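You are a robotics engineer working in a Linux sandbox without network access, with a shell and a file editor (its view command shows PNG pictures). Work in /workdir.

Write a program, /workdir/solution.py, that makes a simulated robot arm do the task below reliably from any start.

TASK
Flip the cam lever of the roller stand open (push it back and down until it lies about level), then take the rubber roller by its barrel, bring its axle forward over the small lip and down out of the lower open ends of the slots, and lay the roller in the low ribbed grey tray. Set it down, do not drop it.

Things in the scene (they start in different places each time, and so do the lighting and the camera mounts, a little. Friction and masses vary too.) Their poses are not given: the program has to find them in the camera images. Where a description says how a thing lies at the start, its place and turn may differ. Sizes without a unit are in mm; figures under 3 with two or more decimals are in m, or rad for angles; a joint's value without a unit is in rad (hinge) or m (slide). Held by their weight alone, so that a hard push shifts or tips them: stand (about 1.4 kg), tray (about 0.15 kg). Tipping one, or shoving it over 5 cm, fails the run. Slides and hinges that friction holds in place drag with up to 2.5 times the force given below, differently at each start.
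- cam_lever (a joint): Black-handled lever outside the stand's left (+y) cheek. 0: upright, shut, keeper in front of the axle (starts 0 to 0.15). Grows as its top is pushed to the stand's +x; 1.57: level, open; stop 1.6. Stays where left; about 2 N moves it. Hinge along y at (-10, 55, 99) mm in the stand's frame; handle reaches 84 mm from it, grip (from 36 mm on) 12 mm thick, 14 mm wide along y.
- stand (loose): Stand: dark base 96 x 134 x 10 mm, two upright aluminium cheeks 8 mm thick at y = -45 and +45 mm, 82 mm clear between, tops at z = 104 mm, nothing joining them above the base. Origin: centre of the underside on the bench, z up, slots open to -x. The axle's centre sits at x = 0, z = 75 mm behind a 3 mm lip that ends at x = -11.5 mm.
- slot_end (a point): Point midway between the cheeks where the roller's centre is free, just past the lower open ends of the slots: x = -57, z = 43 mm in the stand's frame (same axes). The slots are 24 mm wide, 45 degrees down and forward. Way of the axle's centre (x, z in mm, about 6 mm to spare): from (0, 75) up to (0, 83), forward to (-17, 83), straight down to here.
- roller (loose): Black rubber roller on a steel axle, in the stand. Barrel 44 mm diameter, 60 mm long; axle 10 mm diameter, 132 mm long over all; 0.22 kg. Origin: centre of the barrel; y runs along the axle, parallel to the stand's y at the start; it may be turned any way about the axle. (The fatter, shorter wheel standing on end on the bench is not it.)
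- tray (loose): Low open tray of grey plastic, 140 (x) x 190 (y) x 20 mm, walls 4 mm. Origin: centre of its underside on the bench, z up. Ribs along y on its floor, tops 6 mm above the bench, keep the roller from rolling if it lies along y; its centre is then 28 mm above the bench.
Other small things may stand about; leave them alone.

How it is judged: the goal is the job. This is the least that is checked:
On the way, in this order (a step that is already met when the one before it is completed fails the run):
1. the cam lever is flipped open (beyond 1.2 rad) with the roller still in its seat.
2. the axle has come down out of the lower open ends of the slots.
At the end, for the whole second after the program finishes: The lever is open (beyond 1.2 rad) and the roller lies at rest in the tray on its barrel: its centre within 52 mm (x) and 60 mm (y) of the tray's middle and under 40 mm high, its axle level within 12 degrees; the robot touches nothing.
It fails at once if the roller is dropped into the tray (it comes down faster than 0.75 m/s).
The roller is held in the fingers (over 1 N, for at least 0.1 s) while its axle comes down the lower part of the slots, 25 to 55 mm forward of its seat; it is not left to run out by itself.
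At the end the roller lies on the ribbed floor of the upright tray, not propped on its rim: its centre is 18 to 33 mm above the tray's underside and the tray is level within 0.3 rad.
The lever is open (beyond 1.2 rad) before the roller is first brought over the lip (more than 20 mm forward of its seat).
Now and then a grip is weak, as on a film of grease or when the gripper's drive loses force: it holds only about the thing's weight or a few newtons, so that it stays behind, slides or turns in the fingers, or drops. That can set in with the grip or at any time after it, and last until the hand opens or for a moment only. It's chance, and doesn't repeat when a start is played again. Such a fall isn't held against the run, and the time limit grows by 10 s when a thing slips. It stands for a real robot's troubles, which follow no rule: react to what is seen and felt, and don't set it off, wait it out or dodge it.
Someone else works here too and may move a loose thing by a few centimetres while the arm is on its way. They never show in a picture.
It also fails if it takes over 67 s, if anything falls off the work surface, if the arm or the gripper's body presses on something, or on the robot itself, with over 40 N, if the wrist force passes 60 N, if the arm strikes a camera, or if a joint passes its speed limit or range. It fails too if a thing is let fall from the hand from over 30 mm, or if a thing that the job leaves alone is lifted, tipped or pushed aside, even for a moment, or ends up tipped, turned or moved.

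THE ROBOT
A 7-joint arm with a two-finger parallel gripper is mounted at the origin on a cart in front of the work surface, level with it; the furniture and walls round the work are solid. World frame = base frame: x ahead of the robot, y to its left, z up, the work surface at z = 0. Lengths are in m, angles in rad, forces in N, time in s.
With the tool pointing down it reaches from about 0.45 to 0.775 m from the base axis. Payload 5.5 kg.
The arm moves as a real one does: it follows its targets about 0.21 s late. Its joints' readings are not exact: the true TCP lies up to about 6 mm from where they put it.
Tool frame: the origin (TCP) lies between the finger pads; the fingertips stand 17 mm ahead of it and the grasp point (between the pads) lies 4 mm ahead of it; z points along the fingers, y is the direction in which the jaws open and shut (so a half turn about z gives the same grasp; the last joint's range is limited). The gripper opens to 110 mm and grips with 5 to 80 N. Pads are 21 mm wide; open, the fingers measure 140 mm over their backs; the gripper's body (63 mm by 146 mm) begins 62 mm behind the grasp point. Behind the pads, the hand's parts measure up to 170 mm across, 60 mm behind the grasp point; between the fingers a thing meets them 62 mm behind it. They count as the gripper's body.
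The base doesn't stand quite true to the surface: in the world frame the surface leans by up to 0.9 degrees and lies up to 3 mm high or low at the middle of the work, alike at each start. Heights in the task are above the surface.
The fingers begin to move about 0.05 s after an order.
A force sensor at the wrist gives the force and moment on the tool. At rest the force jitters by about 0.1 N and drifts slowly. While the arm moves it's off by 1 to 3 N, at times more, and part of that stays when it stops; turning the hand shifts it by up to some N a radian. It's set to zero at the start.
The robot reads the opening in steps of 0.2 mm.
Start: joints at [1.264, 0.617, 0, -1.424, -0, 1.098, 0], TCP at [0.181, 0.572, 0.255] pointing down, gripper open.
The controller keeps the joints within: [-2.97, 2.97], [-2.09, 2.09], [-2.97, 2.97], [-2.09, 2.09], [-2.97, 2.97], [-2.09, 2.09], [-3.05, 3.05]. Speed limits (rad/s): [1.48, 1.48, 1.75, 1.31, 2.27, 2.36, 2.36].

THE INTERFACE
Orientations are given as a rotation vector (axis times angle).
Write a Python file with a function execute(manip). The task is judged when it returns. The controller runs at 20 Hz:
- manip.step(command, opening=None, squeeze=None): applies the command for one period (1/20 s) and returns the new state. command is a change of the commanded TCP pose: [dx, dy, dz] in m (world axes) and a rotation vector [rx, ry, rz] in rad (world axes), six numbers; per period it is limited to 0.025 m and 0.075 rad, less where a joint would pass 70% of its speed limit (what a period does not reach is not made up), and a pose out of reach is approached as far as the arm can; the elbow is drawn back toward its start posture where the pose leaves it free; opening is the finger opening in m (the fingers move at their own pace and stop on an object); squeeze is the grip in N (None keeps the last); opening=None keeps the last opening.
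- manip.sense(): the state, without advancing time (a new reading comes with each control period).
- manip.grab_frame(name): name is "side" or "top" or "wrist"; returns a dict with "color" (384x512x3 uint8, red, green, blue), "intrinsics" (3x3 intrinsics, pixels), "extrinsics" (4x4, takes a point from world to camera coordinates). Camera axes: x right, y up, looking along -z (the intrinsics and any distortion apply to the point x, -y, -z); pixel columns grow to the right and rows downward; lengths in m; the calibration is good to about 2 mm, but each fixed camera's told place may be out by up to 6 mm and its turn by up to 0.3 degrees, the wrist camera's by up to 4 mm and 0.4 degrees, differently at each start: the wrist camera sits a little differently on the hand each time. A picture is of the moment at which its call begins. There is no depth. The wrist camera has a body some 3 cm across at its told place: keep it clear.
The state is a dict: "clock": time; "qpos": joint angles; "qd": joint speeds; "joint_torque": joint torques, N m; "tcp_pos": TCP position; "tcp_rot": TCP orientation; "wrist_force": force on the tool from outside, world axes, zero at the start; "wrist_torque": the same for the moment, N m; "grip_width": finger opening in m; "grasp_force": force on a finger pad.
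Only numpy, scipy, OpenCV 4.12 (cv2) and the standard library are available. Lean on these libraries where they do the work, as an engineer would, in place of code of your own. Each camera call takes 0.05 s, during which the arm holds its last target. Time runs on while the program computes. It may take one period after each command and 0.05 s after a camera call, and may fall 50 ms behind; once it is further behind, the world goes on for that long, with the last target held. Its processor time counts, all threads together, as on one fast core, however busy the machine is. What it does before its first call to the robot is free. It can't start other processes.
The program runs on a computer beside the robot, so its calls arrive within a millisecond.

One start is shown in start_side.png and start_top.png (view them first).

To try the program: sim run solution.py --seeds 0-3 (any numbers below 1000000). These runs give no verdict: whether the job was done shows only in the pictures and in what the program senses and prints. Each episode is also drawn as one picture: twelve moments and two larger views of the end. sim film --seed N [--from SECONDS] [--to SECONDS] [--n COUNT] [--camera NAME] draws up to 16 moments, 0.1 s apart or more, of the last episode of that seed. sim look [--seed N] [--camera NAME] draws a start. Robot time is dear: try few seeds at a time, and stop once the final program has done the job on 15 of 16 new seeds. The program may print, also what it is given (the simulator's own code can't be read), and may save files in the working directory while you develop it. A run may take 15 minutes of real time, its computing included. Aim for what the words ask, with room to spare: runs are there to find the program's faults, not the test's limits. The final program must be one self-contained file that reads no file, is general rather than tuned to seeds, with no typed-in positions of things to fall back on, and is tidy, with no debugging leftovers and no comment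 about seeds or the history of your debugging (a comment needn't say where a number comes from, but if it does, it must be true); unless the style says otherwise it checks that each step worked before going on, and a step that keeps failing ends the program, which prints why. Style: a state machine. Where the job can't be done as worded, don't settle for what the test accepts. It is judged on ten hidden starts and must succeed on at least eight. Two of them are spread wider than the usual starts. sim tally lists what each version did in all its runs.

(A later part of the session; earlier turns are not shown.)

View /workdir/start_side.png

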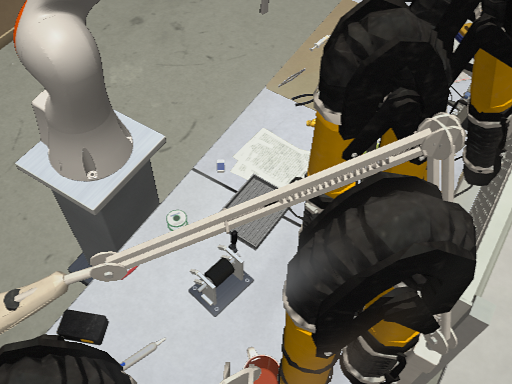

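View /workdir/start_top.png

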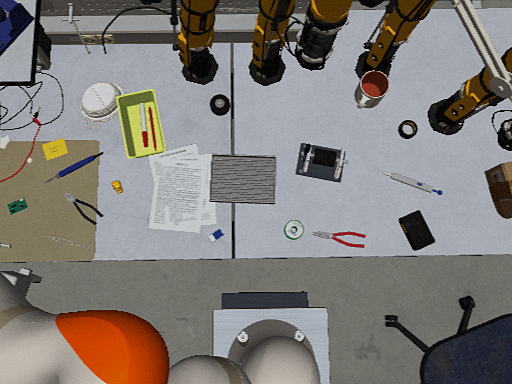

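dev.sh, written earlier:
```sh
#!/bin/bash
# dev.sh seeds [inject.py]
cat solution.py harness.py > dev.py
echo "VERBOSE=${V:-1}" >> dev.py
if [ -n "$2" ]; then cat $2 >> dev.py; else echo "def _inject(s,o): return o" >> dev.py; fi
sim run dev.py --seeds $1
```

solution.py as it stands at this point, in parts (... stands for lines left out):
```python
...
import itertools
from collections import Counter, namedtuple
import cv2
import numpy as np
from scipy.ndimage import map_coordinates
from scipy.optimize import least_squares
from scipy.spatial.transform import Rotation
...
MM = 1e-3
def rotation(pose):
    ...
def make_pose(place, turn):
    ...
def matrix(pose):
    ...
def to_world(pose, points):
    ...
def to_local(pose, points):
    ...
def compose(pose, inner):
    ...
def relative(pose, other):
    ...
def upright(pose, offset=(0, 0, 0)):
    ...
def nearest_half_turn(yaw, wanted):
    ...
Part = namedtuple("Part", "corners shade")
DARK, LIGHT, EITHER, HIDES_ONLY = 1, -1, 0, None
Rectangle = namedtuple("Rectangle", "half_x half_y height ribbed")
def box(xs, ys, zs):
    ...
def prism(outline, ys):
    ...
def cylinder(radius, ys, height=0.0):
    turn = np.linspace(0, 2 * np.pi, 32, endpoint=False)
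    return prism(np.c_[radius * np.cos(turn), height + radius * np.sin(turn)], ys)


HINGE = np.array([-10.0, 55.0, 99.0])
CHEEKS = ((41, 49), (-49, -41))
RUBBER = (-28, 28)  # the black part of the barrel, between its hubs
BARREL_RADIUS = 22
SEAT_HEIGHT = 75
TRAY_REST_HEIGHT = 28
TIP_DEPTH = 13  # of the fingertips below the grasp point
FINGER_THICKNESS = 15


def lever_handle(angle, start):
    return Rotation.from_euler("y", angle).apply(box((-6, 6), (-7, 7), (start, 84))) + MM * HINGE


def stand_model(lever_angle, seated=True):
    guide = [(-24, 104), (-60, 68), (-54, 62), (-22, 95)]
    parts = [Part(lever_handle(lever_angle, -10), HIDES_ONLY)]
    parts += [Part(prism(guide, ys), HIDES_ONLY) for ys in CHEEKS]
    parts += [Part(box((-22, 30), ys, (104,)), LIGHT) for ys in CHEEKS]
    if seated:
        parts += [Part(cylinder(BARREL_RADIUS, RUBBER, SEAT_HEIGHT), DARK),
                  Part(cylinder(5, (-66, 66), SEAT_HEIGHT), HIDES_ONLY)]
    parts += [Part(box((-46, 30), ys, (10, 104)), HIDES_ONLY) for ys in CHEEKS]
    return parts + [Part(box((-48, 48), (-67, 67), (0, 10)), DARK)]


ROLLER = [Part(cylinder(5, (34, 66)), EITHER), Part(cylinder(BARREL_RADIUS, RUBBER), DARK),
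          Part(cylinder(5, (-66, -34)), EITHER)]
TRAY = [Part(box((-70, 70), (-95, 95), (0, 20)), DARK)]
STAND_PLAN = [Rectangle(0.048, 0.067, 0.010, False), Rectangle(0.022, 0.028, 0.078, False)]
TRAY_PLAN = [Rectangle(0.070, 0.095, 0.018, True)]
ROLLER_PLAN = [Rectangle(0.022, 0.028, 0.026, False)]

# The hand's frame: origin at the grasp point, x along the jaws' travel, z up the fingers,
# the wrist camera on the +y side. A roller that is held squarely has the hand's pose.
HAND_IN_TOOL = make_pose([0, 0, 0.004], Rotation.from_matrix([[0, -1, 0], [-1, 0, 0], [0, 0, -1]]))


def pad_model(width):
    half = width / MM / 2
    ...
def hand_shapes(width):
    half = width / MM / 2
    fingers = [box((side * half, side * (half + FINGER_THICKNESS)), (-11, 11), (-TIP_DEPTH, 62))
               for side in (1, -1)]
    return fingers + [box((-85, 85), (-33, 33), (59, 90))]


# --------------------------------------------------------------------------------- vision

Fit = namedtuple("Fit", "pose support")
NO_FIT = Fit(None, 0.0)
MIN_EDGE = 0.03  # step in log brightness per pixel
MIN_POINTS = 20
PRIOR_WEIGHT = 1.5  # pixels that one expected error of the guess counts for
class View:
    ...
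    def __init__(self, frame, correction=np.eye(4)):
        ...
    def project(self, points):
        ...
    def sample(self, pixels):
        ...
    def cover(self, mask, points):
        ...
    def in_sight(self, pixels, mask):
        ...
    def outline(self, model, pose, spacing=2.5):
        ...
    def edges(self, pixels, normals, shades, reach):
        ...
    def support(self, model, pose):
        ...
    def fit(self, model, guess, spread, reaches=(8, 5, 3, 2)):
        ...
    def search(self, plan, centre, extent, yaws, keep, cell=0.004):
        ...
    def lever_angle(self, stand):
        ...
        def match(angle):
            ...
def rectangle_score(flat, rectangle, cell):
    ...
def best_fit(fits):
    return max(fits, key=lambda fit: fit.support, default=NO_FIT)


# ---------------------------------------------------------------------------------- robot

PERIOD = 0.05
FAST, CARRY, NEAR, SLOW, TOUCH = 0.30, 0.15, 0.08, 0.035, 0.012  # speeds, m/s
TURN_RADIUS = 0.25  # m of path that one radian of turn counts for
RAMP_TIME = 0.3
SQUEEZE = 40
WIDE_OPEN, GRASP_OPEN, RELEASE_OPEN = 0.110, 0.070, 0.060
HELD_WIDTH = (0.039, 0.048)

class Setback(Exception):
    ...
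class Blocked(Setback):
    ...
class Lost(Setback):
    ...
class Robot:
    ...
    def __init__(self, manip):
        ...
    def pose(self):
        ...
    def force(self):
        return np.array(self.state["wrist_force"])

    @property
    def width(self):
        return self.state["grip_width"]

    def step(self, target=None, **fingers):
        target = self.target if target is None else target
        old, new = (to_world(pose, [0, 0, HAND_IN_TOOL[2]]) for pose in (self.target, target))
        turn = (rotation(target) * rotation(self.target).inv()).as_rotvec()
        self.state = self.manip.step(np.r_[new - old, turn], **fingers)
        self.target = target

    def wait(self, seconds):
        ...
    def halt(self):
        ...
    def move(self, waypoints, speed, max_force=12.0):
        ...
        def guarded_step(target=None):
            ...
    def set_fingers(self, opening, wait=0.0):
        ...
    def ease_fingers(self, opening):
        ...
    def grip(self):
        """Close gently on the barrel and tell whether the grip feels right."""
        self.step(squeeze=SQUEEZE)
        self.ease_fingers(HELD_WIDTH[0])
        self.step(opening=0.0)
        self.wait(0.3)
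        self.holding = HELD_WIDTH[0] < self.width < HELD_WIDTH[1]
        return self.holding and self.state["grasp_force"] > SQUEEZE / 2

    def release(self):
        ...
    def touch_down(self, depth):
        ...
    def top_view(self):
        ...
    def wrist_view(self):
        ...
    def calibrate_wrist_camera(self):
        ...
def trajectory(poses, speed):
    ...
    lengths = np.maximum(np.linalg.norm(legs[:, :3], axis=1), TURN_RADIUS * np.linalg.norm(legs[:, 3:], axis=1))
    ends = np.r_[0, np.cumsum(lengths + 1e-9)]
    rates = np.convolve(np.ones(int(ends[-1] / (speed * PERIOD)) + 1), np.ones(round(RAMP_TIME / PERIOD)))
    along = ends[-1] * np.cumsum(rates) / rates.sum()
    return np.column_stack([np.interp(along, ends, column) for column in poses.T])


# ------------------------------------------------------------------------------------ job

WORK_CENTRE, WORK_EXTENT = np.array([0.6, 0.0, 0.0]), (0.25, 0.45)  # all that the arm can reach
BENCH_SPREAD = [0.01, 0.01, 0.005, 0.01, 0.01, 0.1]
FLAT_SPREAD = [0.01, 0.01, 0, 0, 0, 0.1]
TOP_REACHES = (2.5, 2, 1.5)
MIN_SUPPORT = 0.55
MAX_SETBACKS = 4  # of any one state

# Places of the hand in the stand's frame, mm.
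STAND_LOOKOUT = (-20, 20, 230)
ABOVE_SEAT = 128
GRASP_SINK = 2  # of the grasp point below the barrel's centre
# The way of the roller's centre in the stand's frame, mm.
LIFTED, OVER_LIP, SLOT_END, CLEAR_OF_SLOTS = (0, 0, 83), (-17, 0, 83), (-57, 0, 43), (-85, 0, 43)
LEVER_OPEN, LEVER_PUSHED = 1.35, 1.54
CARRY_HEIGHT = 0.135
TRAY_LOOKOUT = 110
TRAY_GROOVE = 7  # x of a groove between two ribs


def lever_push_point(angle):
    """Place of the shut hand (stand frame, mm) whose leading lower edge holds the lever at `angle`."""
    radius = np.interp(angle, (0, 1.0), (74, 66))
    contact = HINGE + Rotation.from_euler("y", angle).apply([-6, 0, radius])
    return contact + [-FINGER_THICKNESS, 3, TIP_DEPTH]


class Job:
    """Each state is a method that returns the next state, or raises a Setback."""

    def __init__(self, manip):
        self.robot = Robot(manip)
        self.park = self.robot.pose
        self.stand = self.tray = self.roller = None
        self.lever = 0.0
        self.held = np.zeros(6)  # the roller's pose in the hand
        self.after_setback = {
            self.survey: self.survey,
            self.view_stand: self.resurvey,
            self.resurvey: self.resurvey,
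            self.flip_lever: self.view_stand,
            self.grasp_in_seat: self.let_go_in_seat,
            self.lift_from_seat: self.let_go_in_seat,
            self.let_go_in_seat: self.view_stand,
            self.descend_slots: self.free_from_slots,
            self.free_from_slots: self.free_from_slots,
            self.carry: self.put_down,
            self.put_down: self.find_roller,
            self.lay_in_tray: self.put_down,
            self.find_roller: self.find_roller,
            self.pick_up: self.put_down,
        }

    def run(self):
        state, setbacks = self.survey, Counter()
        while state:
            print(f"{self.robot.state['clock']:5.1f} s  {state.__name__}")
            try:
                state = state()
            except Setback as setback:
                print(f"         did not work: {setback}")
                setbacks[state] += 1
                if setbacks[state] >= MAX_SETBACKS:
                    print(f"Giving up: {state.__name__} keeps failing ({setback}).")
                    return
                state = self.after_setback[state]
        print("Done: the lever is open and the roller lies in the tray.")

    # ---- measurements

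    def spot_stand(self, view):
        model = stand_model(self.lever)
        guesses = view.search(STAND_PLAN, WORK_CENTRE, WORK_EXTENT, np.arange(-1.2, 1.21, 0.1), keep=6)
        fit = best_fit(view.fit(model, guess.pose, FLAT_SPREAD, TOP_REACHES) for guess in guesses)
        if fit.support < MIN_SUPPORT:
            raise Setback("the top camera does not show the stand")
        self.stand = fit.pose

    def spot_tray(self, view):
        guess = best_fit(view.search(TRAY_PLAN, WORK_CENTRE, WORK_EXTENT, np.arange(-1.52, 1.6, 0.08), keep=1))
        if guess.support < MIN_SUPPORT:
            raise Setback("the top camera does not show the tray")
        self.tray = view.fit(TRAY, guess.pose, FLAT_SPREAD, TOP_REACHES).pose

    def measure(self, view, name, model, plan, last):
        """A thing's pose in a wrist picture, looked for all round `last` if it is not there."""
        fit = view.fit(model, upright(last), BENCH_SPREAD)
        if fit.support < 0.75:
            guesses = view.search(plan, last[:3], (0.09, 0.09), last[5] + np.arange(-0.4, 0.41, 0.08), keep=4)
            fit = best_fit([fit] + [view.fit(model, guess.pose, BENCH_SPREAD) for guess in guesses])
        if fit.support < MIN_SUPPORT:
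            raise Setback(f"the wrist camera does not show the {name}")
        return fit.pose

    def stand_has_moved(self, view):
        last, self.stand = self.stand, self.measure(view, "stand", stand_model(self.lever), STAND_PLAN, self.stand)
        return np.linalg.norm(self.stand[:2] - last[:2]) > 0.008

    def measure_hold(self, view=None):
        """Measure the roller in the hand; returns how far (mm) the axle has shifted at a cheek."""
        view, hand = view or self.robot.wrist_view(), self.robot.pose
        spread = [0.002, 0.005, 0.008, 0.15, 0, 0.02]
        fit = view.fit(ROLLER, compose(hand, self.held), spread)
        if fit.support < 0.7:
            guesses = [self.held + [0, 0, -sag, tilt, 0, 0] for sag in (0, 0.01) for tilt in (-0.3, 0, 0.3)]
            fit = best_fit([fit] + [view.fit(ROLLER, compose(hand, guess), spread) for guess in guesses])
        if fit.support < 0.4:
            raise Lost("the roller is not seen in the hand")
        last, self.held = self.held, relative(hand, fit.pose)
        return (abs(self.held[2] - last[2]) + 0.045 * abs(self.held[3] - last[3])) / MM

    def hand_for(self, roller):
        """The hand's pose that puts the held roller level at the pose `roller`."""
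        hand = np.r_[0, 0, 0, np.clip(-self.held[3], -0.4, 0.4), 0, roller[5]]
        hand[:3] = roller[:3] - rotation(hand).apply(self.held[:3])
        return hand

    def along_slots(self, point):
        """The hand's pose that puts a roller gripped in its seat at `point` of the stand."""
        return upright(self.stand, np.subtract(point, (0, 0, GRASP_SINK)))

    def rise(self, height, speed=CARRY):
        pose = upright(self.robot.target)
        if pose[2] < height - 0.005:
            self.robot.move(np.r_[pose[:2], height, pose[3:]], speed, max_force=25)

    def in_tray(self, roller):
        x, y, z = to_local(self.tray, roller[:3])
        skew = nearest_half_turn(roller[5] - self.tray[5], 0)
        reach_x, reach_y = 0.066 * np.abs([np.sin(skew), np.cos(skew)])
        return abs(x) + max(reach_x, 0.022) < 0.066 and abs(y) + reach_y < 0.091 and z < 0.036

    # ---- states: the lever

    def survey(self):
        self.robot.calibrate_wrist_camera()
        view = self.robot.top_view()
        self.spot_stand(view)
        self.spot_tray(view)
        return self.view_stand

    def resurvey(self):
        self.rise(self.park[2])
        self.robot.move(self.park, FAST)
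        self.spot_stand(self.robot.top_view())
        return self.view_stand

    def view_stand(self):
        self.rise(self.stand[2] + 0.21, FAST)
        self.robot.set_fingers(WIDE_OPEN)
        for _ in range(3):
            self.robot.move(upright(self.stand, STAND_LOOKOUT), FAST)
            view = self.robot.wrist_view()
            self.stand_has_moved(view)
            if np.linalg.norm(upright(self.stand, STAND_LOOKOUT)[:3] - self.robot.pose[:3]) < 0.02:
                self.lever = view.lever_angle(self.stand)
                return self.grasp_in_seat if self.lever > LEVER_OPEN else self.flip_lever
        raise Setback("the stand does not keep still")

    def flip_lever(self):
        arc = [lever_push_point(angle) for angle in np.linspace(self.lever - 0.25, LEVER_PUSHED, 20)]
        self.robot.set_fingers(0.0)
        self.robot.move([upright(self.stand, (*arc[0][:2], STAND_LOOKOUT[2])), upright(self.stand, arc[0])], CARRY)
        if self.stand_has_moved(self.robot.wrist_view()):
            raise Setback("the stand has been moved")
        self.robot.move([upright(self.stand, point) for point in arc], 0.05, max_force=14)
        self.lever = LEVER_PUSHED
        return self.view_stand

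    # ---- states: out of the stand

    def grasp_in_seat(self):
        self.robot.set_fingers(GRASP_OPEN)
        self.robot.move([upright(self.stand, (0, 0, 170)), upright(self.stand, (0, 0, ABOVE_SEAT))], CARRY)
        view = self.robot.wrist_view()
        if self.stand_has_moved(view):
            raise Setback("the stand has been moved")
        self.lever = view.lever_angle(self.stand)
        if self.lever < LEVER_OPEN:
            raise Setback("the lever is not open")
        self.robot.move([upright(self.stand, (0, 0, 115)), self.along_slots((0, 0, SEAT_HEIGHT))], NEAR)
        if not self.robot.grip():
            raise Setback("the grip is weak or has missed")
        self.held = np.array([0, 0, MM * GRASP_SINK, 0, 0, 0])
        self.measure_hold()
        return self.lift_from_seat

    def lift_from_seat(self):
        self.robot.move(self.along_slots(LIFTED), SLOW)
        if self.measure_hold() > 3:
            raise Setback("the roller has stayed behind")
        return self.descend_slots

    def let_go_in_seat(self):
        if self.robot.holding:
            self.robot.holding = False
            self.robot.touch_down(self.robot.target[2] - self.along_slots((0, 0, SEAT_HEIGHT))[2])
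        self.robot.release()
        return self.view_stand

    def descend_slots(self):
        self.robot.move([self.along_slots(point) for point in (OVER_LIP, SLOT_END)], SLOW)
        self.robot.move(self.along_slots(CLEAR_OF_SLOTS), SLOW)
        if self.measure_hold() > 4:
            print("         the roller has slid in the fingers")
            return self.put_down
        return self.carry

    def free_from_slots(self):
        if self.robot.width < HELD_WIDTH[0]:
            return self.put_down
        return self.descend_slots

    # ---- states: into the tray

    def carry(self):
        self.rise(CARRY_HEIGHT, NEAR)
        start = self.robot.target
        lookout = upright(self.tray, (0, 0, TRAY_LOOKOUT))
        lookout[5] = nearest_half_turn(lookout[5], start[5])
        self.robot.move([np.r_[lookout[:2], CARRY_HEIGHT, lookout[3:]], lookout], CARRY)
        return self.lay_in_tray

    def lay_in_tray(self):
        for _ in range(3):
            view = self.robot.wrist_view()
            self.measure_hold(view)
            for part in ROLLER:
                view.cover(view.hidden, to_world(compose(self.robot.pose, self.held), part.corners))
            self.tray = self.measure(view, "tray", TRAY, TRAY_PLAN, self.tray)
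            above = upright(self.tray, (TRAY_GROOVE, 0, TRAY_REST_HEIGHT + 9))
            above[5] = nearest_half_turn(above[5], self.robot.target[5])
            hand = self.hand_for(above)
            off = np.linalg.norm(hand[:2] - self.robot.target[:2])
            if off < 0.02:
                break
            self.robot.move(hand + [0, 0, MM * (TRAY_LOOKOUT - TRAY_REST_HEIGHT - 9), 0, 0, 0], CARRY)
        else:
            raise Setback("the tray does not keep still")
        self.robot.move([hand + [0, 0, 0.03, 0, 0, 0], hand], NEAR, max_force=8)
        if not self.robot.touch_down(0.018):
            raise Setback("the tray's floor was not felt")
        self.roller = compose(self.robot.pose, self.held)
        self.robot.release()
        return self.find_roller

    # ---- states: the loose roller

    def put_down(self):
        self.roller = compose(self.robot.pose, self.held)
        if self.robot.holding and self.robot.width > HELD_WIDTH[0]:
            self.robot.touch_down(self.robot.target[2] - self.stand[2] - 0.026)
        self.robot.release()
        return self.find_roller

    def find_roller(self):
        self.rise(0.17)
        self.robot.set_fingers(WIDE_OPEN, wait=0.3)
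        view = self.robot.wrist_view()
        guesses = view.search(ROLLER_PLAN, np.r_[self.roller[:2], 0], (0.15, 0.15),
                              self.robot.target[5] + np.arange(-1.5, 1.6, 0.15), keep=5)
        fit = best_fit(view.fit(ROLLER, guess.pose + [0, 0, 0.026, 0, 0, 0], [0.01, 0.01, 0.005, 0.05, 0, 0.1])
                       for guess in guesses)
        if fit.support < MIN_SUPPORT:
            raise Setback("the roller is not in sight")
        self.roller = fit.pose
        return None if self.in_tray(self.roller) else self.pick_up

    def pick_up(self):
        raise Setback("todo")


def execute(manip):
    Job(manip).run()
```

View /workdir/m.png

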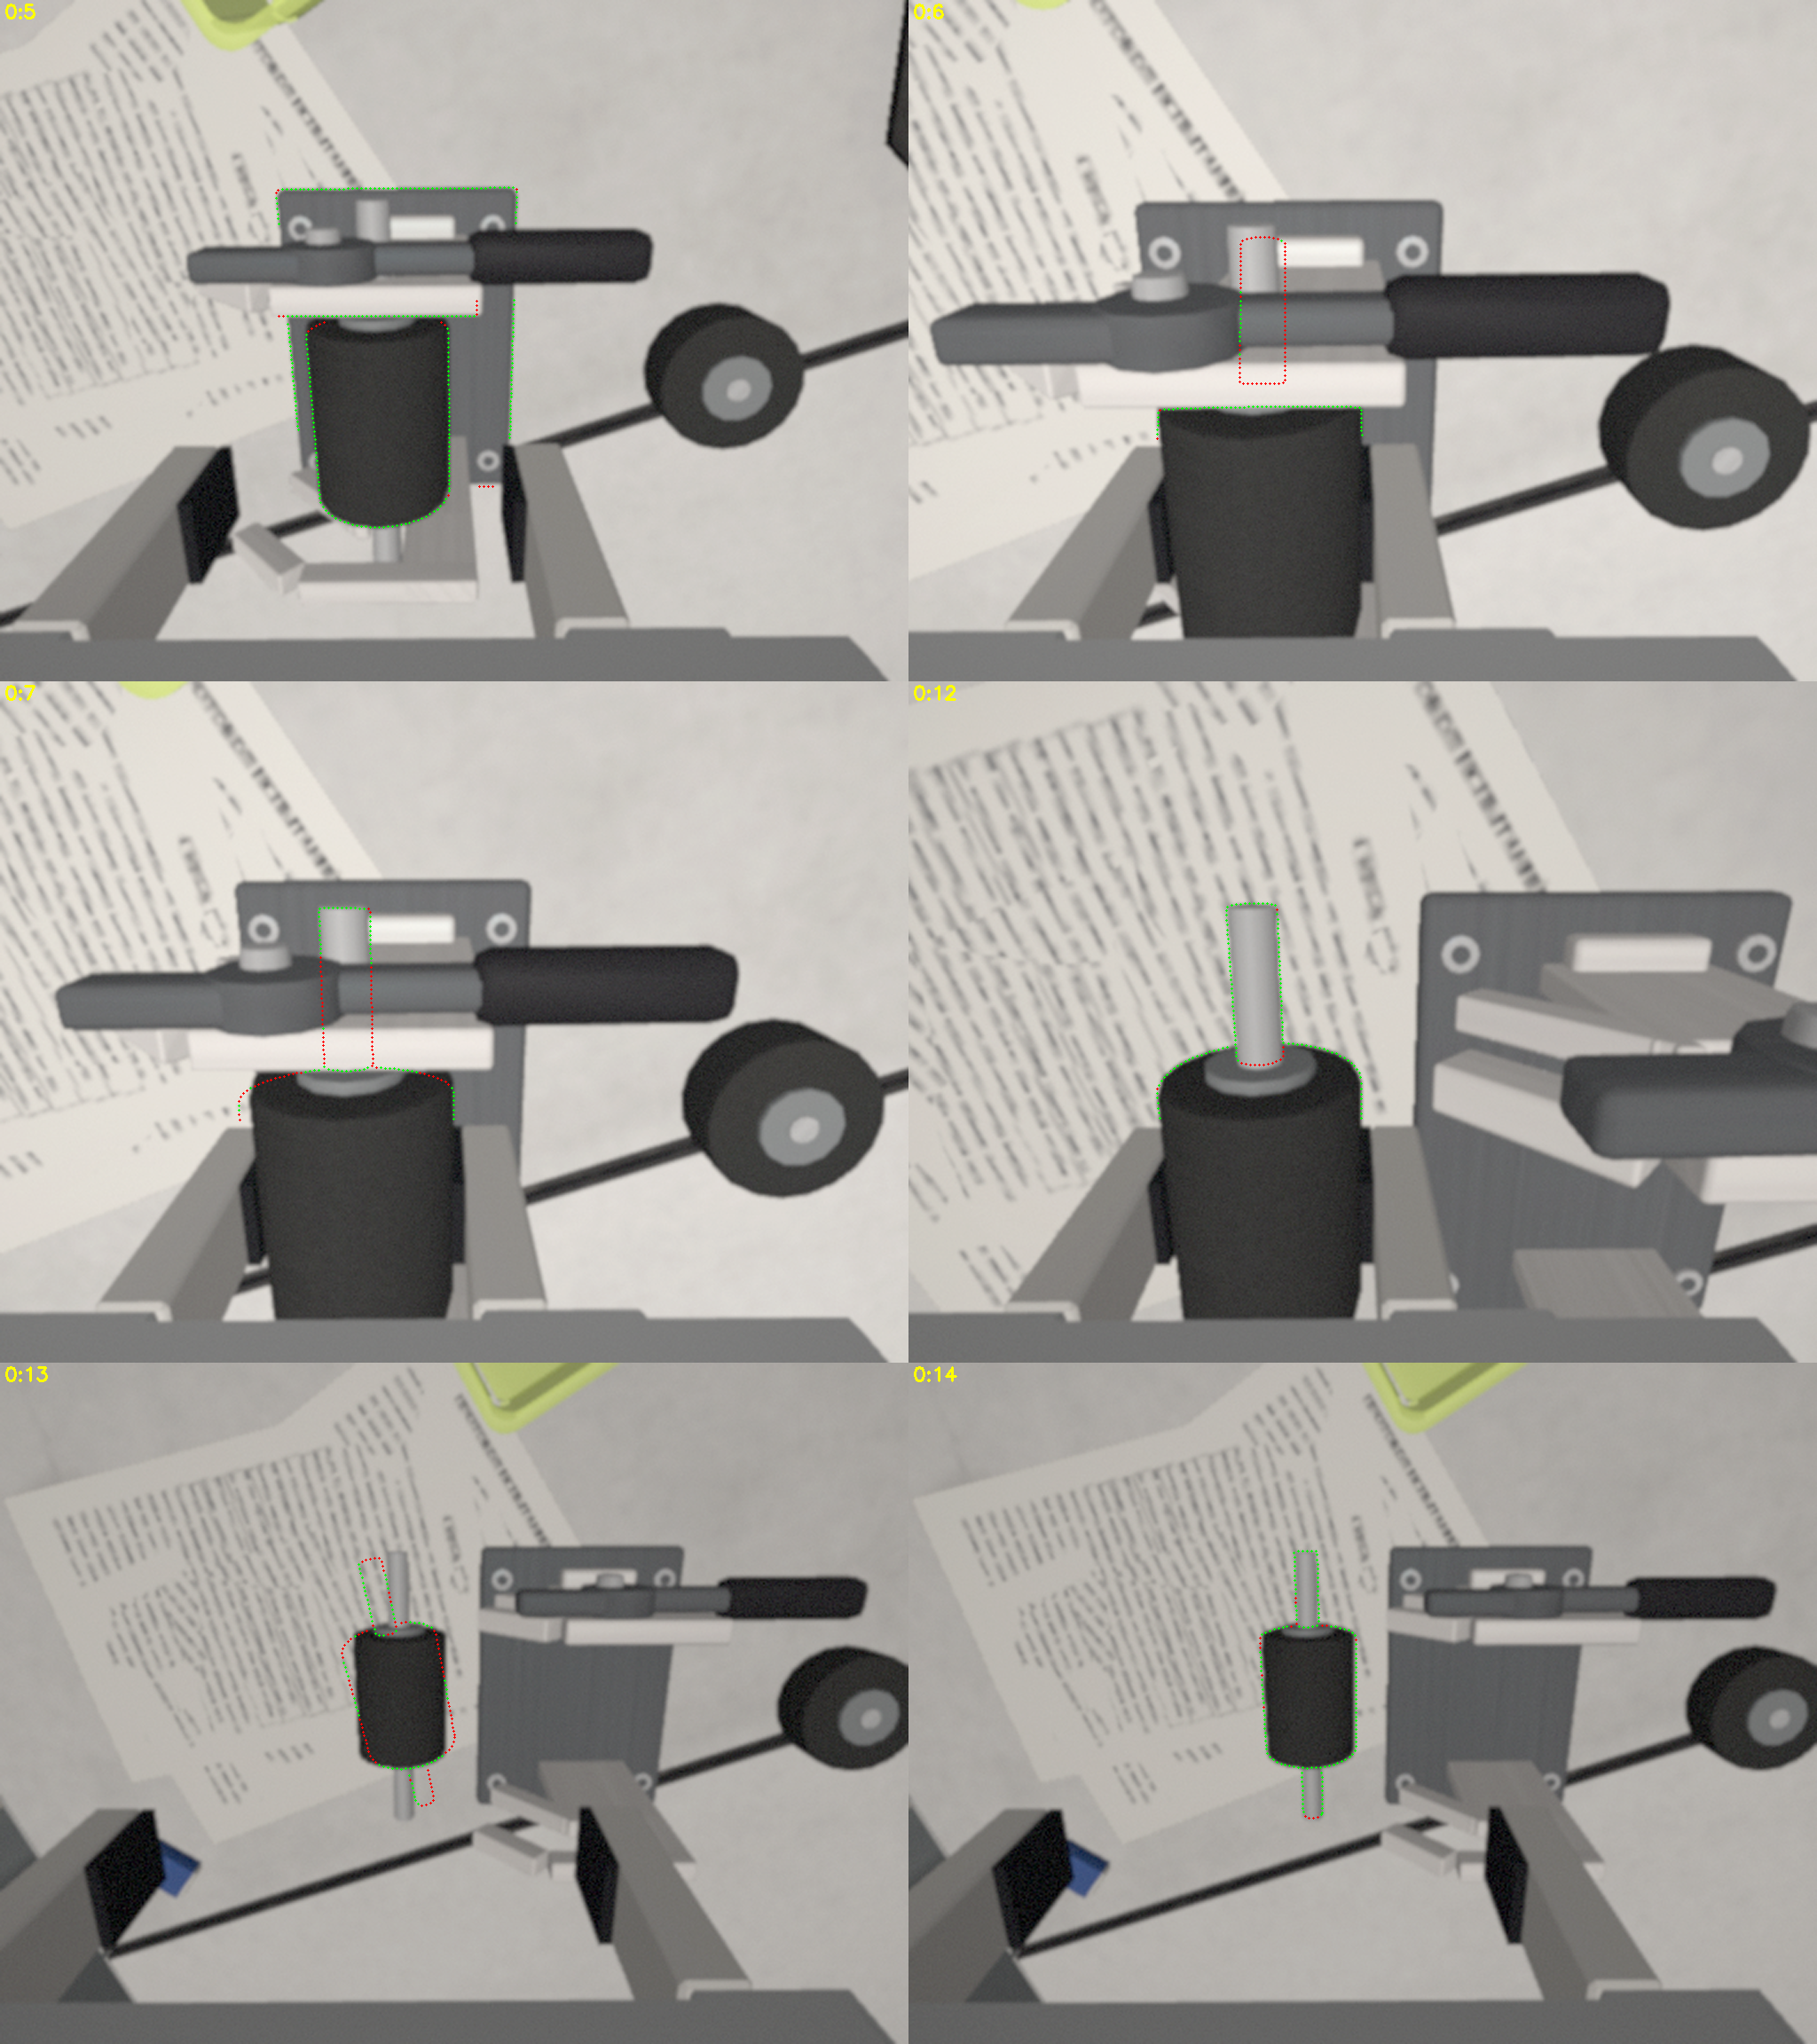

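```bash
cd /workdir; python3 - <<'E'
s=open('solution.py').read()
def rep(a,b):
    global s
    assert s.count(a)==1,(s.count(a),a)
    s=s.replace(a,b)
rep('''def stand_model(lever_angle, seated=True):''','''def stand_model(lever_angle):
    """The stand with the roller in its seat."""''')
rep('''    if seated:
        parts += [Part(cylinder(BARREL_RADIUS, RUBBER, SEAT_HEIGHT), DARK),
                  Part(cylinder(5, (-66, 66), SEAT_HEIGHT), HIDES_ONLY)]
''','''    parts += [Part(cylinder(BARREL_RADIUS, RUBBER, SEAT_HEIGHT), DARK),
              Part(cylinder(5, (-66, 66), SEAT_HEIGHT), HIDES_ONLY)]
''')
rep("Part(lever_handle(lever_angle, -10), HIDES_ONLY)","Part(lever_bar(lever_angle, LEVER_TAIL), HIDES_ONLY)")
s=s.replace("lever_handle","lever_bar")
rep("BARREL_RADIUS = 22\n","LEVER_TAIL = -42  # where the keeper ends, measured along the handle from the hinge\nBARREL_RADIUS = 22\n")
rep('''ROLLER = [Part(cylinder(5, (34, 66)), EITHER), Part(cylinder(BARREL_RADIUS, RUBBER), DARK),
          Part(cylinder(5, (-66, -34)), EITHER)]
''','''BARREL = [Part(cylinder(BARREL_RADIUS, RUBBER), DARK)]
ROLLER = [Part(cylinder(12, (28, 32)), HIDES_ONLY), Part(cylinder(5, (30, 66)), EITHER), *BARREL,
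          Part(cylinder(5, (-66, -30)), EITHER)]
''')
rep('''# The hand's frame''','''# What the hand must stay above, as columns: (x range, y range, top).
STAND_COLUMNS = ([((-48, 48), (-67, 67), 10), ((-54, 76), (47, 63), 107), ((-24, 4), (47, 66), 113)]
                 + [(xs, ys, top) for xs, top in (((-40, 32), 104), ((-62, -40), 90)) for ys in CHEEKS])
TRAY_COLUMNS = ([((-70, 70), (-95, 95), 6)] + [(xs, (-95, 95), 20) for xs in ((-70, -66), (66, 70))]
                + [((-70, 70), ys, 20) for ys in ((-95, -91), (91, 95))])

# The hand's frame''')
rep('''# --------------------------------------------------------------------------------- vision''','''def hand_underside(width):
    """Points on the fingertips, the fingers' backs and the underside of the gripper's body."""
    half = width / MM / 2
    back, across = half + FINGER_THICKNESS, np.linspace(-11, 11, 6)
    tip = np.vstack([box(np.linspace(half, back, 5), across, (-TIP_DEPTH,)),
                     box((back,), across, np.arange(-TIP_DEPTH, 60, 6))])
    return np.vstack([tip, tip * [-1, 1, 1], box(np.linspace(-75, 75, 31), np.linspace(-32, 32, 14), (60,))])


def clearance(points, columns):
    """Least distance (m) from the points to the columns."""
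    gaps = []
    for xs, ys, top in columns:
        low, high = MM * np.array([xs[0], ys[0], -np.inf]), MM * np.array([xs[1], ys[1], top])
        gaps.append(np.linalg.norm(points - points.clip(low, high), axis=1).min())
    return min(gaps)


# --------------------------------------------------------------------------------- vision''')
i=s.index('# ------------------------------------------------------------------------------------ job')
s=s[:i]+'''# ------------------------------------------------------------------------------------ job

WORK_CENTRE, WORK_EXTENT = np.array([0.58, 0.0, 0.0]), (0.27, 0.48)  # covers the arm's reach
BENCH_SPREAD = [0.01, 0.01, 0.005, 0.01, 0.01, 0.1]
FLAT_SPREAD = [0.01, 0.01, 0, 0, 0, 0.1]
TOP_REACHES = (2.5, 2, 1.5)
MIN_SUPPORT = 0.55
MOVED = 0.008  # m between two measurements
MIN_WEIGHT = 1.0  # N that the lifted roller must add at the wrist
MAX_SETBACKS = 4  # of any one state

# Places of the hand, mm, in the frame of the thing it works on.
STAND_LOOKOUT = (-20, 20, 230)
ABOVE_SEAT = 128
GRASP_SINK = 2  # of the grasp point below the barrel's centre
CARRY_HEIGHT = 140  # clears the stand
ROLLER_LOOKOUT = 180
TRAY_GROOVE = 7  # x of a groove between two ribs
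# The way of the roller's centre in the stand's frame, mm. It ends just above the bench.
SEAT, LIFTED = (0, 0, SEAT_HEIGHT), (0, 0, 83)
DOWN_THE_SLOTS = [(-17, 0, 83), (-57, 0, 43), (-67, 0, 35), (-88, 0, 34)]
LEVER_OPEN, LEVER_PUSHED = 1.35, 1.49


def lever_push_point(angle):
    """Place of the shut hand (stand frame, mm) whose leading lower edge holds the lever at `angle`.

    The edge creeps towards the hinge, so that its drag presses the stand down and does not tip it.
    """
    radius = np.interp(angle, (0, 1.0), (74, 66))
    contact = HINGE + Rotation.from_euler("y", angle).apply([-6, 0, radius])
    return contact + [-FINGER_THICKNESS, 3, TIP_DEPTH]


def reachable_yaw(pose):
    """Of the two hand yaws that fit a thing, the one that keeps the last joint within its range."""
    return nearest_half_turn(pose[5], np.arctan2(pose[1], pose[0]) - 0.3)


class Job:
    """Each state is a method that returns the next state (None at the end) or raises a Setback."""

    def __init__(self, manip):
        self.robot = Robot(manip)
        self.park = self.robot.pose
        self.first_top_view = self.stand = self.tray = self.roller = None
        self.lever = 0.0
        self.held = np.zeros(6)  # the roller's pose in the hand
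        self.after_setback = {
            self.survey: self.survey,
            self.view_stand: self.resurvey,
            self.resurvey: self.resurvey,
            self.flip_lever: self.view_stand,
            self.grasp_in_seat: self.let_go_in_seat,
            self.lift_from_seat: self.let_go_in_seat,
            self.let_go_in_seat: self.view_stand,
            self.descend_slots: self.ease_in_slots,
            self.ease_in_slots: self.put_down,
            self.carry: self.check_hand,
            self.lay_in_tray: self.check_hand,
            self.check_hand: self.let_go,
            self.put_down: self.let_go,
            self.let_go: self.find_roller,
            self.find_roller: self.search_bench,
            self.search_bench: self.search_bench,
            self.pick_up: self.put_down,
        }

    def run(self):
        state, setbacks = self.survey, Counter()
        while state:
            print(f"{self.robot.state['clock']:5.1f} s  {state.__name__}")
            try:
                state = state()
            except Setback as setback:
                print(f"         did not work: {setback}")
                setbacks[state] += 1
                if setbacks[state] >= MAX_SETBACKS:
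                    print(f"Giving up: {state.__name__} keeps failing ({setback}).")
                    return
                state = self.after_setback[state]
        print("Done: the lever is open and the roller lies in the tray.")

    # ---- measurements

    def spot_stand(self, view):
        model = stand_model(self.lever)
        guesses = view.search(STAND_PLAN, WORK_CENTRE, WORK_EXTENT, np.arange(-1.2, 1.21, 0.1), keep=6)
        fit = best_fit(view.fit(model, guess.pose, FLAT_SPREAD, TOP_REACHES) for guess in guesses)
        if fit.support < MIN_SUPPORT:
            raise Setback("the top camera does not show the stand")
        self.stand = fit.pose

    def spot_tray(self, view):
        guess = best_fit(view.search(TRAY_PLAN, WORK_CENTRE, WORK_EXTENT, np.arange(-1.52, 1.6, 0.08), keep=1))
        if guess.support < MIN_SUPPORT:
            raise Setback("the top camera does not show the tray")
        self.tray = view.fit(TRAY, guess.pose, FLAT_SPREAD, TOP_REACHES).pose

    def measure(self, view, name, model, plan, last):
        """A thing's pose in a wrist picture, looked for all round `last` if it is not there."""
        fit = view.fit(model, upright(last), BENCH_SPREAD)
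        if fit.support < 0.75:
            guesses = view.search(plan, last[:3], (0.09, 0.09), last[5] + np.arange(-0.4, 0.41, 0.08), keep=4)
            fit = best_fit([fit] + [view.fit(model, guess.pose, BENCH_SPREAD) for guess in guesses])
        if fit.support < MIN_SUPPORT:
            raise Setback(f"the wrist camera does not show the {name}")
        return fit.pose

    def measure_stand(self, view):
        """Update the stand's pose; returns how far it has changed."""
        last = self.stand
        self.stand = self.measure(view, "stand", stand_model(self.lever), STAND_PLAN, last)
        return np.linalg.norm(self.stand[:2] - last[:2])

    def measure_tray(self, view, roller):
        for part in ROLLER:
            view.cover(view.hidden, to_world(roller, part.corners))
        self.tray = self.measure(view, "tray", TRAY, TRAY_PLAN, self.tray)

    def measure_hold(self, view):
        """Update the roller's pose in the hand; returns how far (mm) it has sagged or tilted."""
        hand, spread = self.robot.pose, [0.001, 0.004, 0.008, 0.1, 0, 0.01]
        fit = view.fit(ROLLER, compose(hand, self.held), spread)
        if fit.support < 0.75:
            guesses = [self.held + [0, 0, -sag, tilt, 0, 0] for sag in (0, 0.01) for tilt in (-0.3, 0, 0.3)]
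            fit = best_fit([fit] + [view.fit(ROLLER, compose(hand, guess), spread) for guess in guesses])
        if fit.support < 0.4:
            raise Lost("the roller is not seen in the hand")
        last, self.held = self.held, relative(hand, fit.pose) * [1, 1, 1, 1, 0, 1]
        return max(last[2] - self.held[2], 0.03 * abs(self.held[3] - last[3])) / MM

    def fit_between_cheeks(self, guesses, spread):
        """The gripped roller's pose in the hand, from the little of it that the stand leaves in sight."""
        view, hand = self.robot.wrist_view(), self.robot.pose
        for shape in (box((-54, 76), (47, 64), (92, 106)), box((-30, 32), CHEEKS[0], (92, 104))):
            view.cover(view.hidden, to_world(self.stand, shape))
        fit = best_fit(view.fit(ROLLER, compose(hand, guess), spread, (5, 3, 2)) for guess in guesses)
        return relative(hand, fit.pose) if fit.support > MIN_SUPPORT else guesses[0]

    def loose_roller(self, view, guesses, reaches):
        """The best fit of a roller lying on the bench or in the tray."""
        fits, spread = [], [0.01, 0.01, 0.003, 0.02, 0, 0.2]
        for guess in guesses:
            x, y, _ = np.abs(to_local(self.tray, guess.pose[:3]))
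            over_tray = x < 0.07 and y < 0.095
            pose = guess.pose.copy()
            pose[2] = self.tray[2] + MM * TRAY_REST_HEIGHT if over_tray else self.stand[2] + MM * BARREL_RADIUS
            pose[5] = reachable_yaw(pose)
            barrel = view.fit(BARREL, pose, spread, reaches)
            if barrel.support > 0:
                fits.append(view.fit(ROLLER, np.r_[barrel.pose[:2], pose[2:5], barrel.pose[5]], spread, reaches[1:]))
        fit = best_fit(fits)
        if fit.support < MIN_SUPPORT:
            raise Setback("the roller is not in sight")
        return fit.pose

    def lies_in_tray(self):
        x, y, z = to_local(self.tray, self.roller[:3]) / MM
        skew = nearest_half_turn(self.roller[5] - self.tray[5], 0)
        return abs(x) < 42 and abs(y) < 24 and z < 34 and abs(skew) < 0.3

    # ---- poses of the hand

    def along_slots(self, point):
        """The hand's pose that puts a roller gripped in its seat at `point` of the stand."""
        return upright(self.stand, np.subtract(point, (0, 0, GRASP_SINK)))

    def over_tray(self, height):
        """The hand's pose that holds the roller level, its centre `height` mm above the tray's groove."""
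        roller = upright(self.tray, (TRAY_GROOVE, 0, height))
        hand = np.r_[0, 0, 0, np.clip(-self.held[3], -0.4, 0.4), 0, reachable_yaw(roller)]
        hand[:3] = roller[:3] - rotation(hand).apply(self.held[:3])
        return hand

    def loose_grasp(self):
        """A grasp of the loose roller that clears the bench, the stand and the tray."""
        underside, options = hand_underside(RELEASE_OPEN), []
        for shift, lift, lean in itertools.product((0, -6, 6, -14, 14), (0, 4, 8), (0, -0.2, 0.2, -0.35, 0.35)):
            hand = upright(self.roller, (0, shift, 0)) + [0, 0, 0, 0, lean, 0]
            hand[:3] = to_world(hand, [0, 0, MM * lift])
            points = to_world(hand, underside)
            room = min(points[:, 2].min() - self.stand[2], 0.005,
                       clearance(to_local(upright(self.stand), points), STAND_COLUMNS),
                       clearance(to_local(upright(self.tray), points), TRAY_COLUMNS))
            options.append((room / MM - 0.05 * abs(shift) - 0.1 * lift - 2 * abs(lean), room, hand))
        _, room, hand = max(options, key=lambda option: option[0])
        if room < 0.002:
            raise Setback("there is no room for the fingers beside the roller")
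        return hand

    def rise(self, height, speed=CARRY):
        """Go straight up to `height` mm above the bench, if the hand is lower."""
        pose, top = self.robot.target, self.stand[2] + MM * height
        if pose[2] < top - 0.005:
            self.robot.move([np.r_[pose[:2], (pose[2] + 2 * top) / 3, pose[3:]], np.r_[pose[:2], top, 0, 0, pose[5]]],
                            speed, max_force=25)

    def go_to_park(self):
        self.rise(STAND_LOOKOUT[2], FAST)
        self.robot.move(self.park, FAST)

    # ---- states: the lever

    def survey(self):
        self.robot.calibrate_wrist_camera()
        self.first_top_view = self.robot.top_view()
        self.spot_stand(self.first_top_view)
        self.spot_tray(self.first_top_view)
        return self.view_stand

    def resurvey(self):
        self.go_to_park()
        self.spot_stand(self.robot.top_view())
        return self.view_stand

    def view_stand(self):
        self.rise(STAND_LOOKOUT[2] - 25, FAST)
        self.robot.set_fingers(WIDE_OPEN)
        for _ in range(3):
            self.robot.move(upright(self.stand, STAND_LOOKOUT), FAST)
            view = self.robot.wrist_view()
            if self.measure_stand(view) < 0.02:
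                self.lever = view.lever_angle(self.stand)
                return self.grasp_in_seat if self.lever > LEVER_OPEN else self.flip_lever
        raise Setback("the stand does not keep still")

    def flip_lever(self):
        arc = [lever_push_point(angle) for angle in np.linspace(self.lever - 0.25, LEVER_PUSHED, 20)]
        self.robot.set_fingers(0.0)
        self.robot.move([upright(self.stand, (*arc[0][:2], 215)), upright(self.stand, arc[0])], CARRY)
        if self.measure_stand(self.robot.wrist_view()) > MOVED:
            raise Setback("the stand has been moved")
        self.lever = LEVER_PUSHED
        self.robot.move([upright(self.stand, point) for point in arc], PUSH)
        return self.view_stand

    # ---- states: out of the stand

    def grasp_in_seat(self):
        self.robot.set_fingers(GRASP_OPEN)
        self.robot.move(upright(self.stand, (0, 0, ABOVE_SEAT)), CARRY)
        view = self.robot.wrist_view()
        if self.measure_stand(view) > MOVED:
            raise Setback("the stand has been moved")
        self.lever = view.lever_angle(self.stand)
        if self.lever < LEVER_OPEN:
            return self.view_stand
        self.robot.move([upright(self.stand, (0, 0, 115)), self.along_slots(SEAT)], NEAR)
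        if not self.robot.grip():
            raise Setback("the grip is weak or has missed")
        return self.lift_from_seat

    def lift_from_seat(self):
        self.held = self.fit_between_cheeks([np.array([0, 0, MM * GRASP_SINK, 0, 0, 0])], [0.001, 0.004, 0, 0, 0, 0])
        unloaded = self.robot.force[2]
        self.robot.move(self.along_slots(LIFTED), SLOW)
        now = self.fit_between_cheeks([self.held, self.held - [0, 0, 0.008, 0, 0, 0]], [0, 0, 0.008, 0, 0, 0])
        if unloaded - self.robot.force[2] < MIN_WEIGHT or self.held[2] - now[2] > 0.004:
            raise Setback("the roller has stayed behind")
        return self.descend_slots

    def let_go_in_seat(self):
        if self.robot.holding:
            self.robot.touch_down(self.robot.target[2] - self.along_slots(SEAT)[2])
        self.robot.release()
        self.rise(ABOVE_SEAT)
        return self.grasp_in_seat

    def descend_slots(self):
        here = to_local(upright(self.stand), self.robot.target[:3]) / MM
        way = [point for point in DOWN_THE_SLOTS[:-1] if point[0] < here[0]] + DOWN_THE_SLOTS[-1:]
        self.robot.move([self.along_slots(point) for point in way], SLOW)
        if self.measure_hold(self.robot.wrist_view()) > 4 or not self.robot.grips_firmly:
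            print("         the roller has slid in the fingers, or the grip has gone weak")
            return self.put_down
        return self.carry

    def ease_in_slots(self):
        """Let a jammed roller settle on the slots between the loosened fingers, and grip it again."""
        if self.robot.width < HELD_WIDTH[0]:
            return self.let_go
        self.robot.set_fingers(HELD_WIDTH[1], wait=0.4)
        if not self.robot.grip():
            raise Setback("the roller cannot be gripped again")
        return self.descend_slots

    # ---- states: into the tray

    def carry(self):
        self.rise(CARRY_HEIGHT, NEAR)
        goal = self.over_tray(CARRY_HEIGHT)
        way = [goal]
        here, there = (to_local(upright(self.stand), pose[:3]) / MM for pose in (self.robot.target, goal))
        if here[0] < 0 and abs(here[1]) < 130:  # round the stand, not over it
            way.insert(0, upright(self.stand, (here[0], np.clip(there[1], -130, 130), here[2])))
        self.robot.move(way, CARRY)
        return self.lay_in_tray

    def lay_in_tray(self):
        for height in (CARRY_HEIGHT, TRAY_REST_HEIGHT + 45):
            for _ in range(3):
                if np.linalg.norm(self.over_tray(height)[:3] - self.robot.target[:3]) > 0.005:
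                    self.robot.move(self.over_tray(height), CARRY)
                view = self.robot.wrist_view()
                self.measure_hold(view)
                self.measure_tray(view, compose(self.robot.pose, self.held))
                if np.linalg.norm(self.over_tray(height)[:2] - self.robot.target[:2]) < 0.015:
                    break
            else:
                raise Setback("the tray does not keep still")
        self.robot.move([self.over_tray(TRAY_REST_HEIGHT + 30), self.over_tray(TRAY_REST_HEIGHT + 9)], NEAR)
        if not self.robot.touch_down(0.017):
            raise Setback("the tray's floor was not felt")
        return self.let_go

    def check_hand(self):
        if self.robot.width < HELD_WIDTH[0]:
            return self.let_go
        self.measure_hold(self.robot.wrist_view())
        return self.carry

    # ---- states: the loose roller

    def put_down(self):
        if self.robot.holding:
            self.robot.touch_down(self.robot.target[2] - self.stand[2] - 0.025)
        return self.let_go

    def let_go(self):
        self.roller = upright(self.robot.pose)
        self.robot.release()
        return self.find_roller

    def find_roller(self):
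        """Look down on the roller until it lies still. Ends the job if it lies well in the tray."""
        self.rise(ROLLER_LOOKOUT)
        self.robot.set_fingers(WIDE_OPEN)
        for _ in range(8):
            last = self.roller
            lookout = np.r_[last[:2], self.stand[2] + MM * ROLLER_LOOKOUT, 0, 0, last[5]]
            if np.linalg.norm(lookout[:2] - self.robot.target[:2]) > 0.04:
                self.robot.move(within_reach(lookout), FAST)
            self.robot.wait(0.3)
            view = self.robot.wrist_view()
            guesses = view.search(ROLLER_PLAN, np.r_[last[:2], self.stand[2]], (0.16, 0.16),
                                  np.arange(-1.5, 1.6, 0.15), keep=4)
            self.roller = self.loose_roller(view, guesses, (8, 5, 3, 2))
            if np.linalg.norm(self.roller[:2] - last[:2]) < 0.002 and last[2] < self.stand[2] + 0.05:
                break
        else:
            raise Setback("the roller does not come to rest")
        if np.linalg.norm(self.roller[:2] - self.tray[:2]) < 0.1:
            self.measure_tray(view, self.roller)
        return None if self.lies_in_tray() else self.pick_up

    def search_bench(self):
        """Find the roller with the top camera, where the picture has turned dark since the start."""
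        self.go_to_park()
        view = self.robot.top_view()
        guesses = []
        for guess in view.search(ROLLER_PLAN, WORK_CENTRE, WORK_EXTENT, np.arange(-1.5, 1.6, 0.15), keep=25):
            pixels = view.project(to_world(guess.pose, box((-12, 0, 12), (-18, 0, 18), (30,))))
            if np.median(self.first_top_view.sample(pixels) - view.sample(pixels)) > 0.3:
                guesses.append(guess)
        self.roller = self.loose_roller(view, guesses, TOP_REACHES)
        return self.find_roller

    def pick_up(self):
        grasp = self.loose_grasp()
        self.robot.set_fingers(RELEASE_OPEN)
        self.robot.move([np.r_[grasp[:2], self.stand[2] + MM * CARRY_HEIGHT, grasp[3:]], grasp + [0, 0, 0.05, 0, 0, 0]],
                        CARRY)
        self.robot.move(grasp, SLOW, max_force=8)
        if not self.robot.grip():
            raise Setback("the grip is weak or has missed")
        self.held = relative(grasp, upright(self.roller)) * [0, 1, 1, 0, 0, 0]
        self.robot.move(grasp + [0, 0, 0.012, 0, 0, 0], SLOW)
        if self.measure_hold(self.robot.wrist_view()) > 6:
            raise Setback("the roller has stayed behind")
        return self.carry


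def execute(manip):
    Job(manip).run()
'''
rep('''def reachable_yaw''','''def within_reach(pose):
    radius = np.linalg.norm(pose[:2])
    return np.r_[pose[:2] * np.clip(radius, 0.45, 0.76) / radius, pose[2:]]


def reachable_yaw''')
rep("FAST, CARRY, NEAR, SLOW, TOUCH = 0.30, 0.15, 0.08, 0.035, 0.012","FAST, CARRY, NEAR, PUSH, SLOW, TOUCH = 0.30, 0.15, 0.08, 0.05, 0.035, 0.010")
rep('''    def step(self, target=None''','''    @property
    def grips_firmly(self):
        return self.holding and self.state["grasp_force"] > SQUEEZE / 2

    def step(self, target=None''')
rep('''        return self.holding and self.state["grasp_force"] > SQUEEZE / 2

    def release''','''        return self.grips_firmly

    def release''')
open('solution.py','w').write(s)
h=open('harness.py').read()
h=h.replace("_la=View","_wrap('fit_between_cheeks',lambda s,r:(r*1e3).round(1).tolist());_wrap('loose_roller',lambda s,r:r);_wrap('loose_grasp',lambda s,r:relative(s.roller,r))\n_la=View")
open('harness.py','w').write(h)
E
./dev.sh 0-2
```

```text
seed 0: ran (32.64 s, 0.49 s of it while the program computed)
  peaks (forces smoothed over 0.04 s; joint_speed as a share of its limit): {'wrist_N': 4.49, 'joint_speed': 0.51}
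  printed:
      0.0 s  survey
      0.0 s  view_stand
               . measure f2 [ 0.6011  0.1717 -0.0013 -0.0065 -0.0184 -0.3438] [0.85] F [ 0.   0.  -0.2] w 110.1 g 0
               . lever 0.12
      3.3 s  flip_lever
               . measure f3 [ 0.601   0.1704 -0.0033 -0.0044 -0.0161 -0.3416] [0.95] F [ 0.1  0.  -0. ] w 0.5 g 0
      7.6 s  view_stand
               . measure f4 [ 0.6012  0.1716 -0.0018 -0.0055 -0.0191 -0.3447] [0.82] F [-0.1 -0.1 -0. ] w 110.1 g 0
               . lever 1.56
      9.7 s  grasp_in_seat
               . measure f5 [ 0.6025  0.1714 -0.0014 -0.0065 -0.0213 -0.3439] [0.93] F [-0.1  0.1 -0.2] w 70.0 g 0
               . lever 1.48
     13.4 s  lift_from_seat
               . fit_between_cheeks f6 [-0.0, 1.8, 2.0, -0.0, 0.0, 0.0] [0.91] F [0.1 0.4 0.1] w 43.4 g 40
               . fit_between_cheeks f7 [-0.0, 1.8, 2.7, -0.0, 0.0, 0.0] [0.83, 0.83] F [-0.1  0.2 -2.6] w 43.4 g 40
     14.2 s  descend_slots
               . measure_hold f8 (1.2, [-0.2, 2.8, 1.9, 40.2, 0.0, -9.6]) [0.96] F [-0.1  0.6 -2.6] w 43.4 g 40
     17.9 s  carry
     23.6 s  lay_in_tray
               . measure_hold f9 (10.8, [-2.3, 0.3, -9.0, -148.1, -0.0, 21.5]) [0.64, 0.68, 0.64, 0.54, 0.47, 0.68, 0.66] F [-0.1  0.2 -2.4] w 43.4 g 40
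               . measure f9 [ 0.5439 -0.2114  0.0007 -0.0037  0.0001  0.1067] [1.0] F [-0.1  0.2 -2.4] w 43.4 g 40
               . measure_hold f10 (6.7, [-0.8, 2.0, -0.4, 75.0, -0.0, -1.4]) [0.63, 0.77, 0.63, 0.79, 0.77, 0.62, 0.63] F [-0.8  0.2 -2.2] w 43.4 g 40
               . measure f10 [ 0.544  -0.2114  0.0007 -0.0045  0.0006  0.108 ] [1.0] F [-0.8  0.2 -2.2] w 43.4 g 40
     28.2 s  let_go
     28.8 s  find_roller
               . loose_roller f11 [ 0.551  -0.2107  0.0279  0.0201  0.      0.1112] [0.0, 0.86, 0.74, 0.0, 0.48, 0.26] F [-0.4  0.   0.1] w 109.5 g 0
               . loose_roller f12 [ 0.551  -0.2109  0.0275  0.0225  0.      0.1097] [0.0, 0.89, 0.73, 0.0, 0.0] F [-0.3  0.2  0. ] w 110.1 g 0
               . measure f12 [ 0.5437 -0.2113  0.001  -0.0019  0.0032  0.1076] [1.0] F [-0.3  0.2  0. ] w 110.1 g 0
    Done: the lever is open and the roller lies in the tray.
    cam [ 0.7 -2.4  2.7] lever 1.48 final [ 0.0072 -0.0004  0.0265  0.0244 -0.0032  0.0022]
    rec 2
seed 1: ran (32.53 s, 0.53 s of it while the program computed)
  peaks (forces smoothed over 0.04 s; joint_speed as a share of its limit): {'wrist_N': 3.33, 'joint_speed': 0.45}
  printed:
      0.0 s  survey
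      0.0 s  view_stand
               . measure f2 [ 0.5847 -0.1531  0.0001 -0.0101 -0.0195  0.3065] [0.46, 0.87, 0.2, 0.17, 0.24] F [ 0.   0.7 -0.3] w 110.1 g 0
               . lever 0.08
      4.0 s  flip_lever
               . measure f3 [ 0.5851 -0.1543 -0.0024 -0.0062 -0.0189  0.3097] [0.92] F [0.4 0.5 0.2] w 0.5 g 0
      8.3 s  view_stand
               . measure f4 [ 0.5845 -0.1529 -0.0009 -0.0018 -0.021   0.3091] [0.83] F [0.4 0.4 0.1] w 110.1 g 0
               . lever 1.6
     10.4 s  grasp_in_seat
               . measure f5 [ 0.5849 -0.1528 -0.0005 -0.0078 -0.0247  0.3095] [0.92] F [0.3 0.3 0.1] w 70.0 g 0
               . lever 1.56
     14.1 s  lift_from_seat
               . fit_between_cheeks f6 [0.0, 1.2, 2.0, 0.0, 0.0, -0.0] [0.82] F [-0.7 -0.2  0.5] w 43.4 g 40
               . fit_between_cheeks f7 [0.0, 1.2, 2.4, 0.0, 0.0, -0.0] [0.76, 0.76] F [-0.5  0.2 -2.4] w 43.4 g 40
     15.0 s  descend_slots
               . measure_hold f8 (1.2, [-0.4, 2.3, 1.0, 40.1, -0.0, -9.8]) [1.0] F [ 0.2  0.2 -2.4] w 43.4 g 32
     18.6 s  carry
     24.1 s  lay_in_tray
               . measure_hold f9 (1.9, [-0.9, 1.4, -0.9, 84.4, 0.0, -36.9]) [0.72, 0.87, 0.72, 0.58, 0.5, 0.75, 0.72] F [ 0.1  0.3 -2.3] w 43.4 g 32
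               . measure f9 [ 0.5421  0.1915  0.0023  0.0107 -0.0002 -0.0487] [0.77] F [ 0.1  0.3 -2.3] w 43.4 g 32
               . measure_hold f10 (1.2, [-0.9, 1.1, -2.1, 74.9, -0.0, -35.6]) [0.81] F [ 0.2  0.3 -2. ] w 43.4 g 32
               . measure f10 [ 0.5464  0.1912  0.0006 -0.0034 -0.     -0.0518] [0.73, 0.99, 0.11, 0.71, 0.41] F [ 0.2  0.3 -2. ] w 43.4 g 32
     28.4 s  let_go
     29.0 s  find_roller
               . loose_roller f11 [ 0.553   0.1909  0.0267  0.0654  0.     -0.0795] [0.87, 0.74, 0.38, 0.1, 0.36, 0.08, 0.41, 0.14] F [ 0.3  0.2 -0. ] w 109.5 g 0
               . measure f11 [ 0.5459  0.1909  0.0004 -0.0037  0.0023 -0.0517] [0.97] F [ 0.3  0.2 -0. ] w 109.5 g 0
    Done: the lever is open and the roller lies in the tray.
    cam [-3.2 -1.8  2. ] lever 1.56 final [ 0.0071  0.0003  0.0264  0.0692 -0.0022 -0.0277]
    rec 3
seed 2: stopped at 25.22 s: the arm or the gripper's body pressed on something with over 40 N (arm wrist2 on the_arm 2_c25) (25.22 s, 0.46 s of it while the program computed)
  peaks (forces smoothed over 0.04 s; joint_speed as a share of its limit): {'wrist_N': 6.01, 'joint_speed': 0.53}; upsets: ['tray was moved 19 mm at 24.0 s']
  printed:
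      0.0 s  survey
      0.0 s  view_stand
               . measure f2 [ 0.6286  0.1308 -0.0004 -0.0048 -0.0259 -0.289 ] [0.86] F [ 0.1 -0.3  0.2] w 110.1 g 0
               . lever 0.12
      3.4 s  flip_lever
               . measure f3 [ 0.6281  0.1298 -0.0016 -0.0091 -0.0237 -0.2884] [0.93] F [0.2 0.1 0.4] w 0.5 g 0
      7.6 s  view_stand
               . measure f4 [ 0.6289  0.1306 -0.0009 -0.0049 -0.0263 -0.2954] [0.83] F [ 0.1 -0.1  0.1] w 110.1 g 0
               . lever 1.4
     10.1 s  grasp_in_seat
               . measure f5 [ 0.6293  0.1306 -0.0006 -0.0073 -0.0314 -0.2943] [0.84] F [-0.  -0.1  0.1] w 70.0 g 0
               . lever 1.44
     14.6 s  lift_from_seat
               . fit_between_cheeks f6 [-0.1, 0.3, 2.0, 0.0, 0.0, 0.0] [0.87] F [-2.   0.5 -0.2] w 43.4 g 40
               . fit_between_cheeks f7 [-0.1, 0.3, 2.6, 0.0, 0.0, 0.0] [0.76, 0.76] F [-1.4  0.5 -3.2] w 43.4 g 40
     15.9 s  descend_slots
               . measure_hold f8 (1.2, [-0.5, 0.5, 0.8, 24.0, 0.0, -6.7]) [1.0] F [ 0.  -0.  -2.9] w 43.4 g 40
     20.1 s  carry
    cam [ 0.1 -3.2  0.7] lever 1.44 final None
    rec 1
seed 0 drawn, picture: /workdir/pics/film_6_0.png
seed 1 drawn, picture: /workdir/pics/film_6_1.png
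seed 2 drawn, picture: /workdir/pics/film_6_2.png
3 run
```

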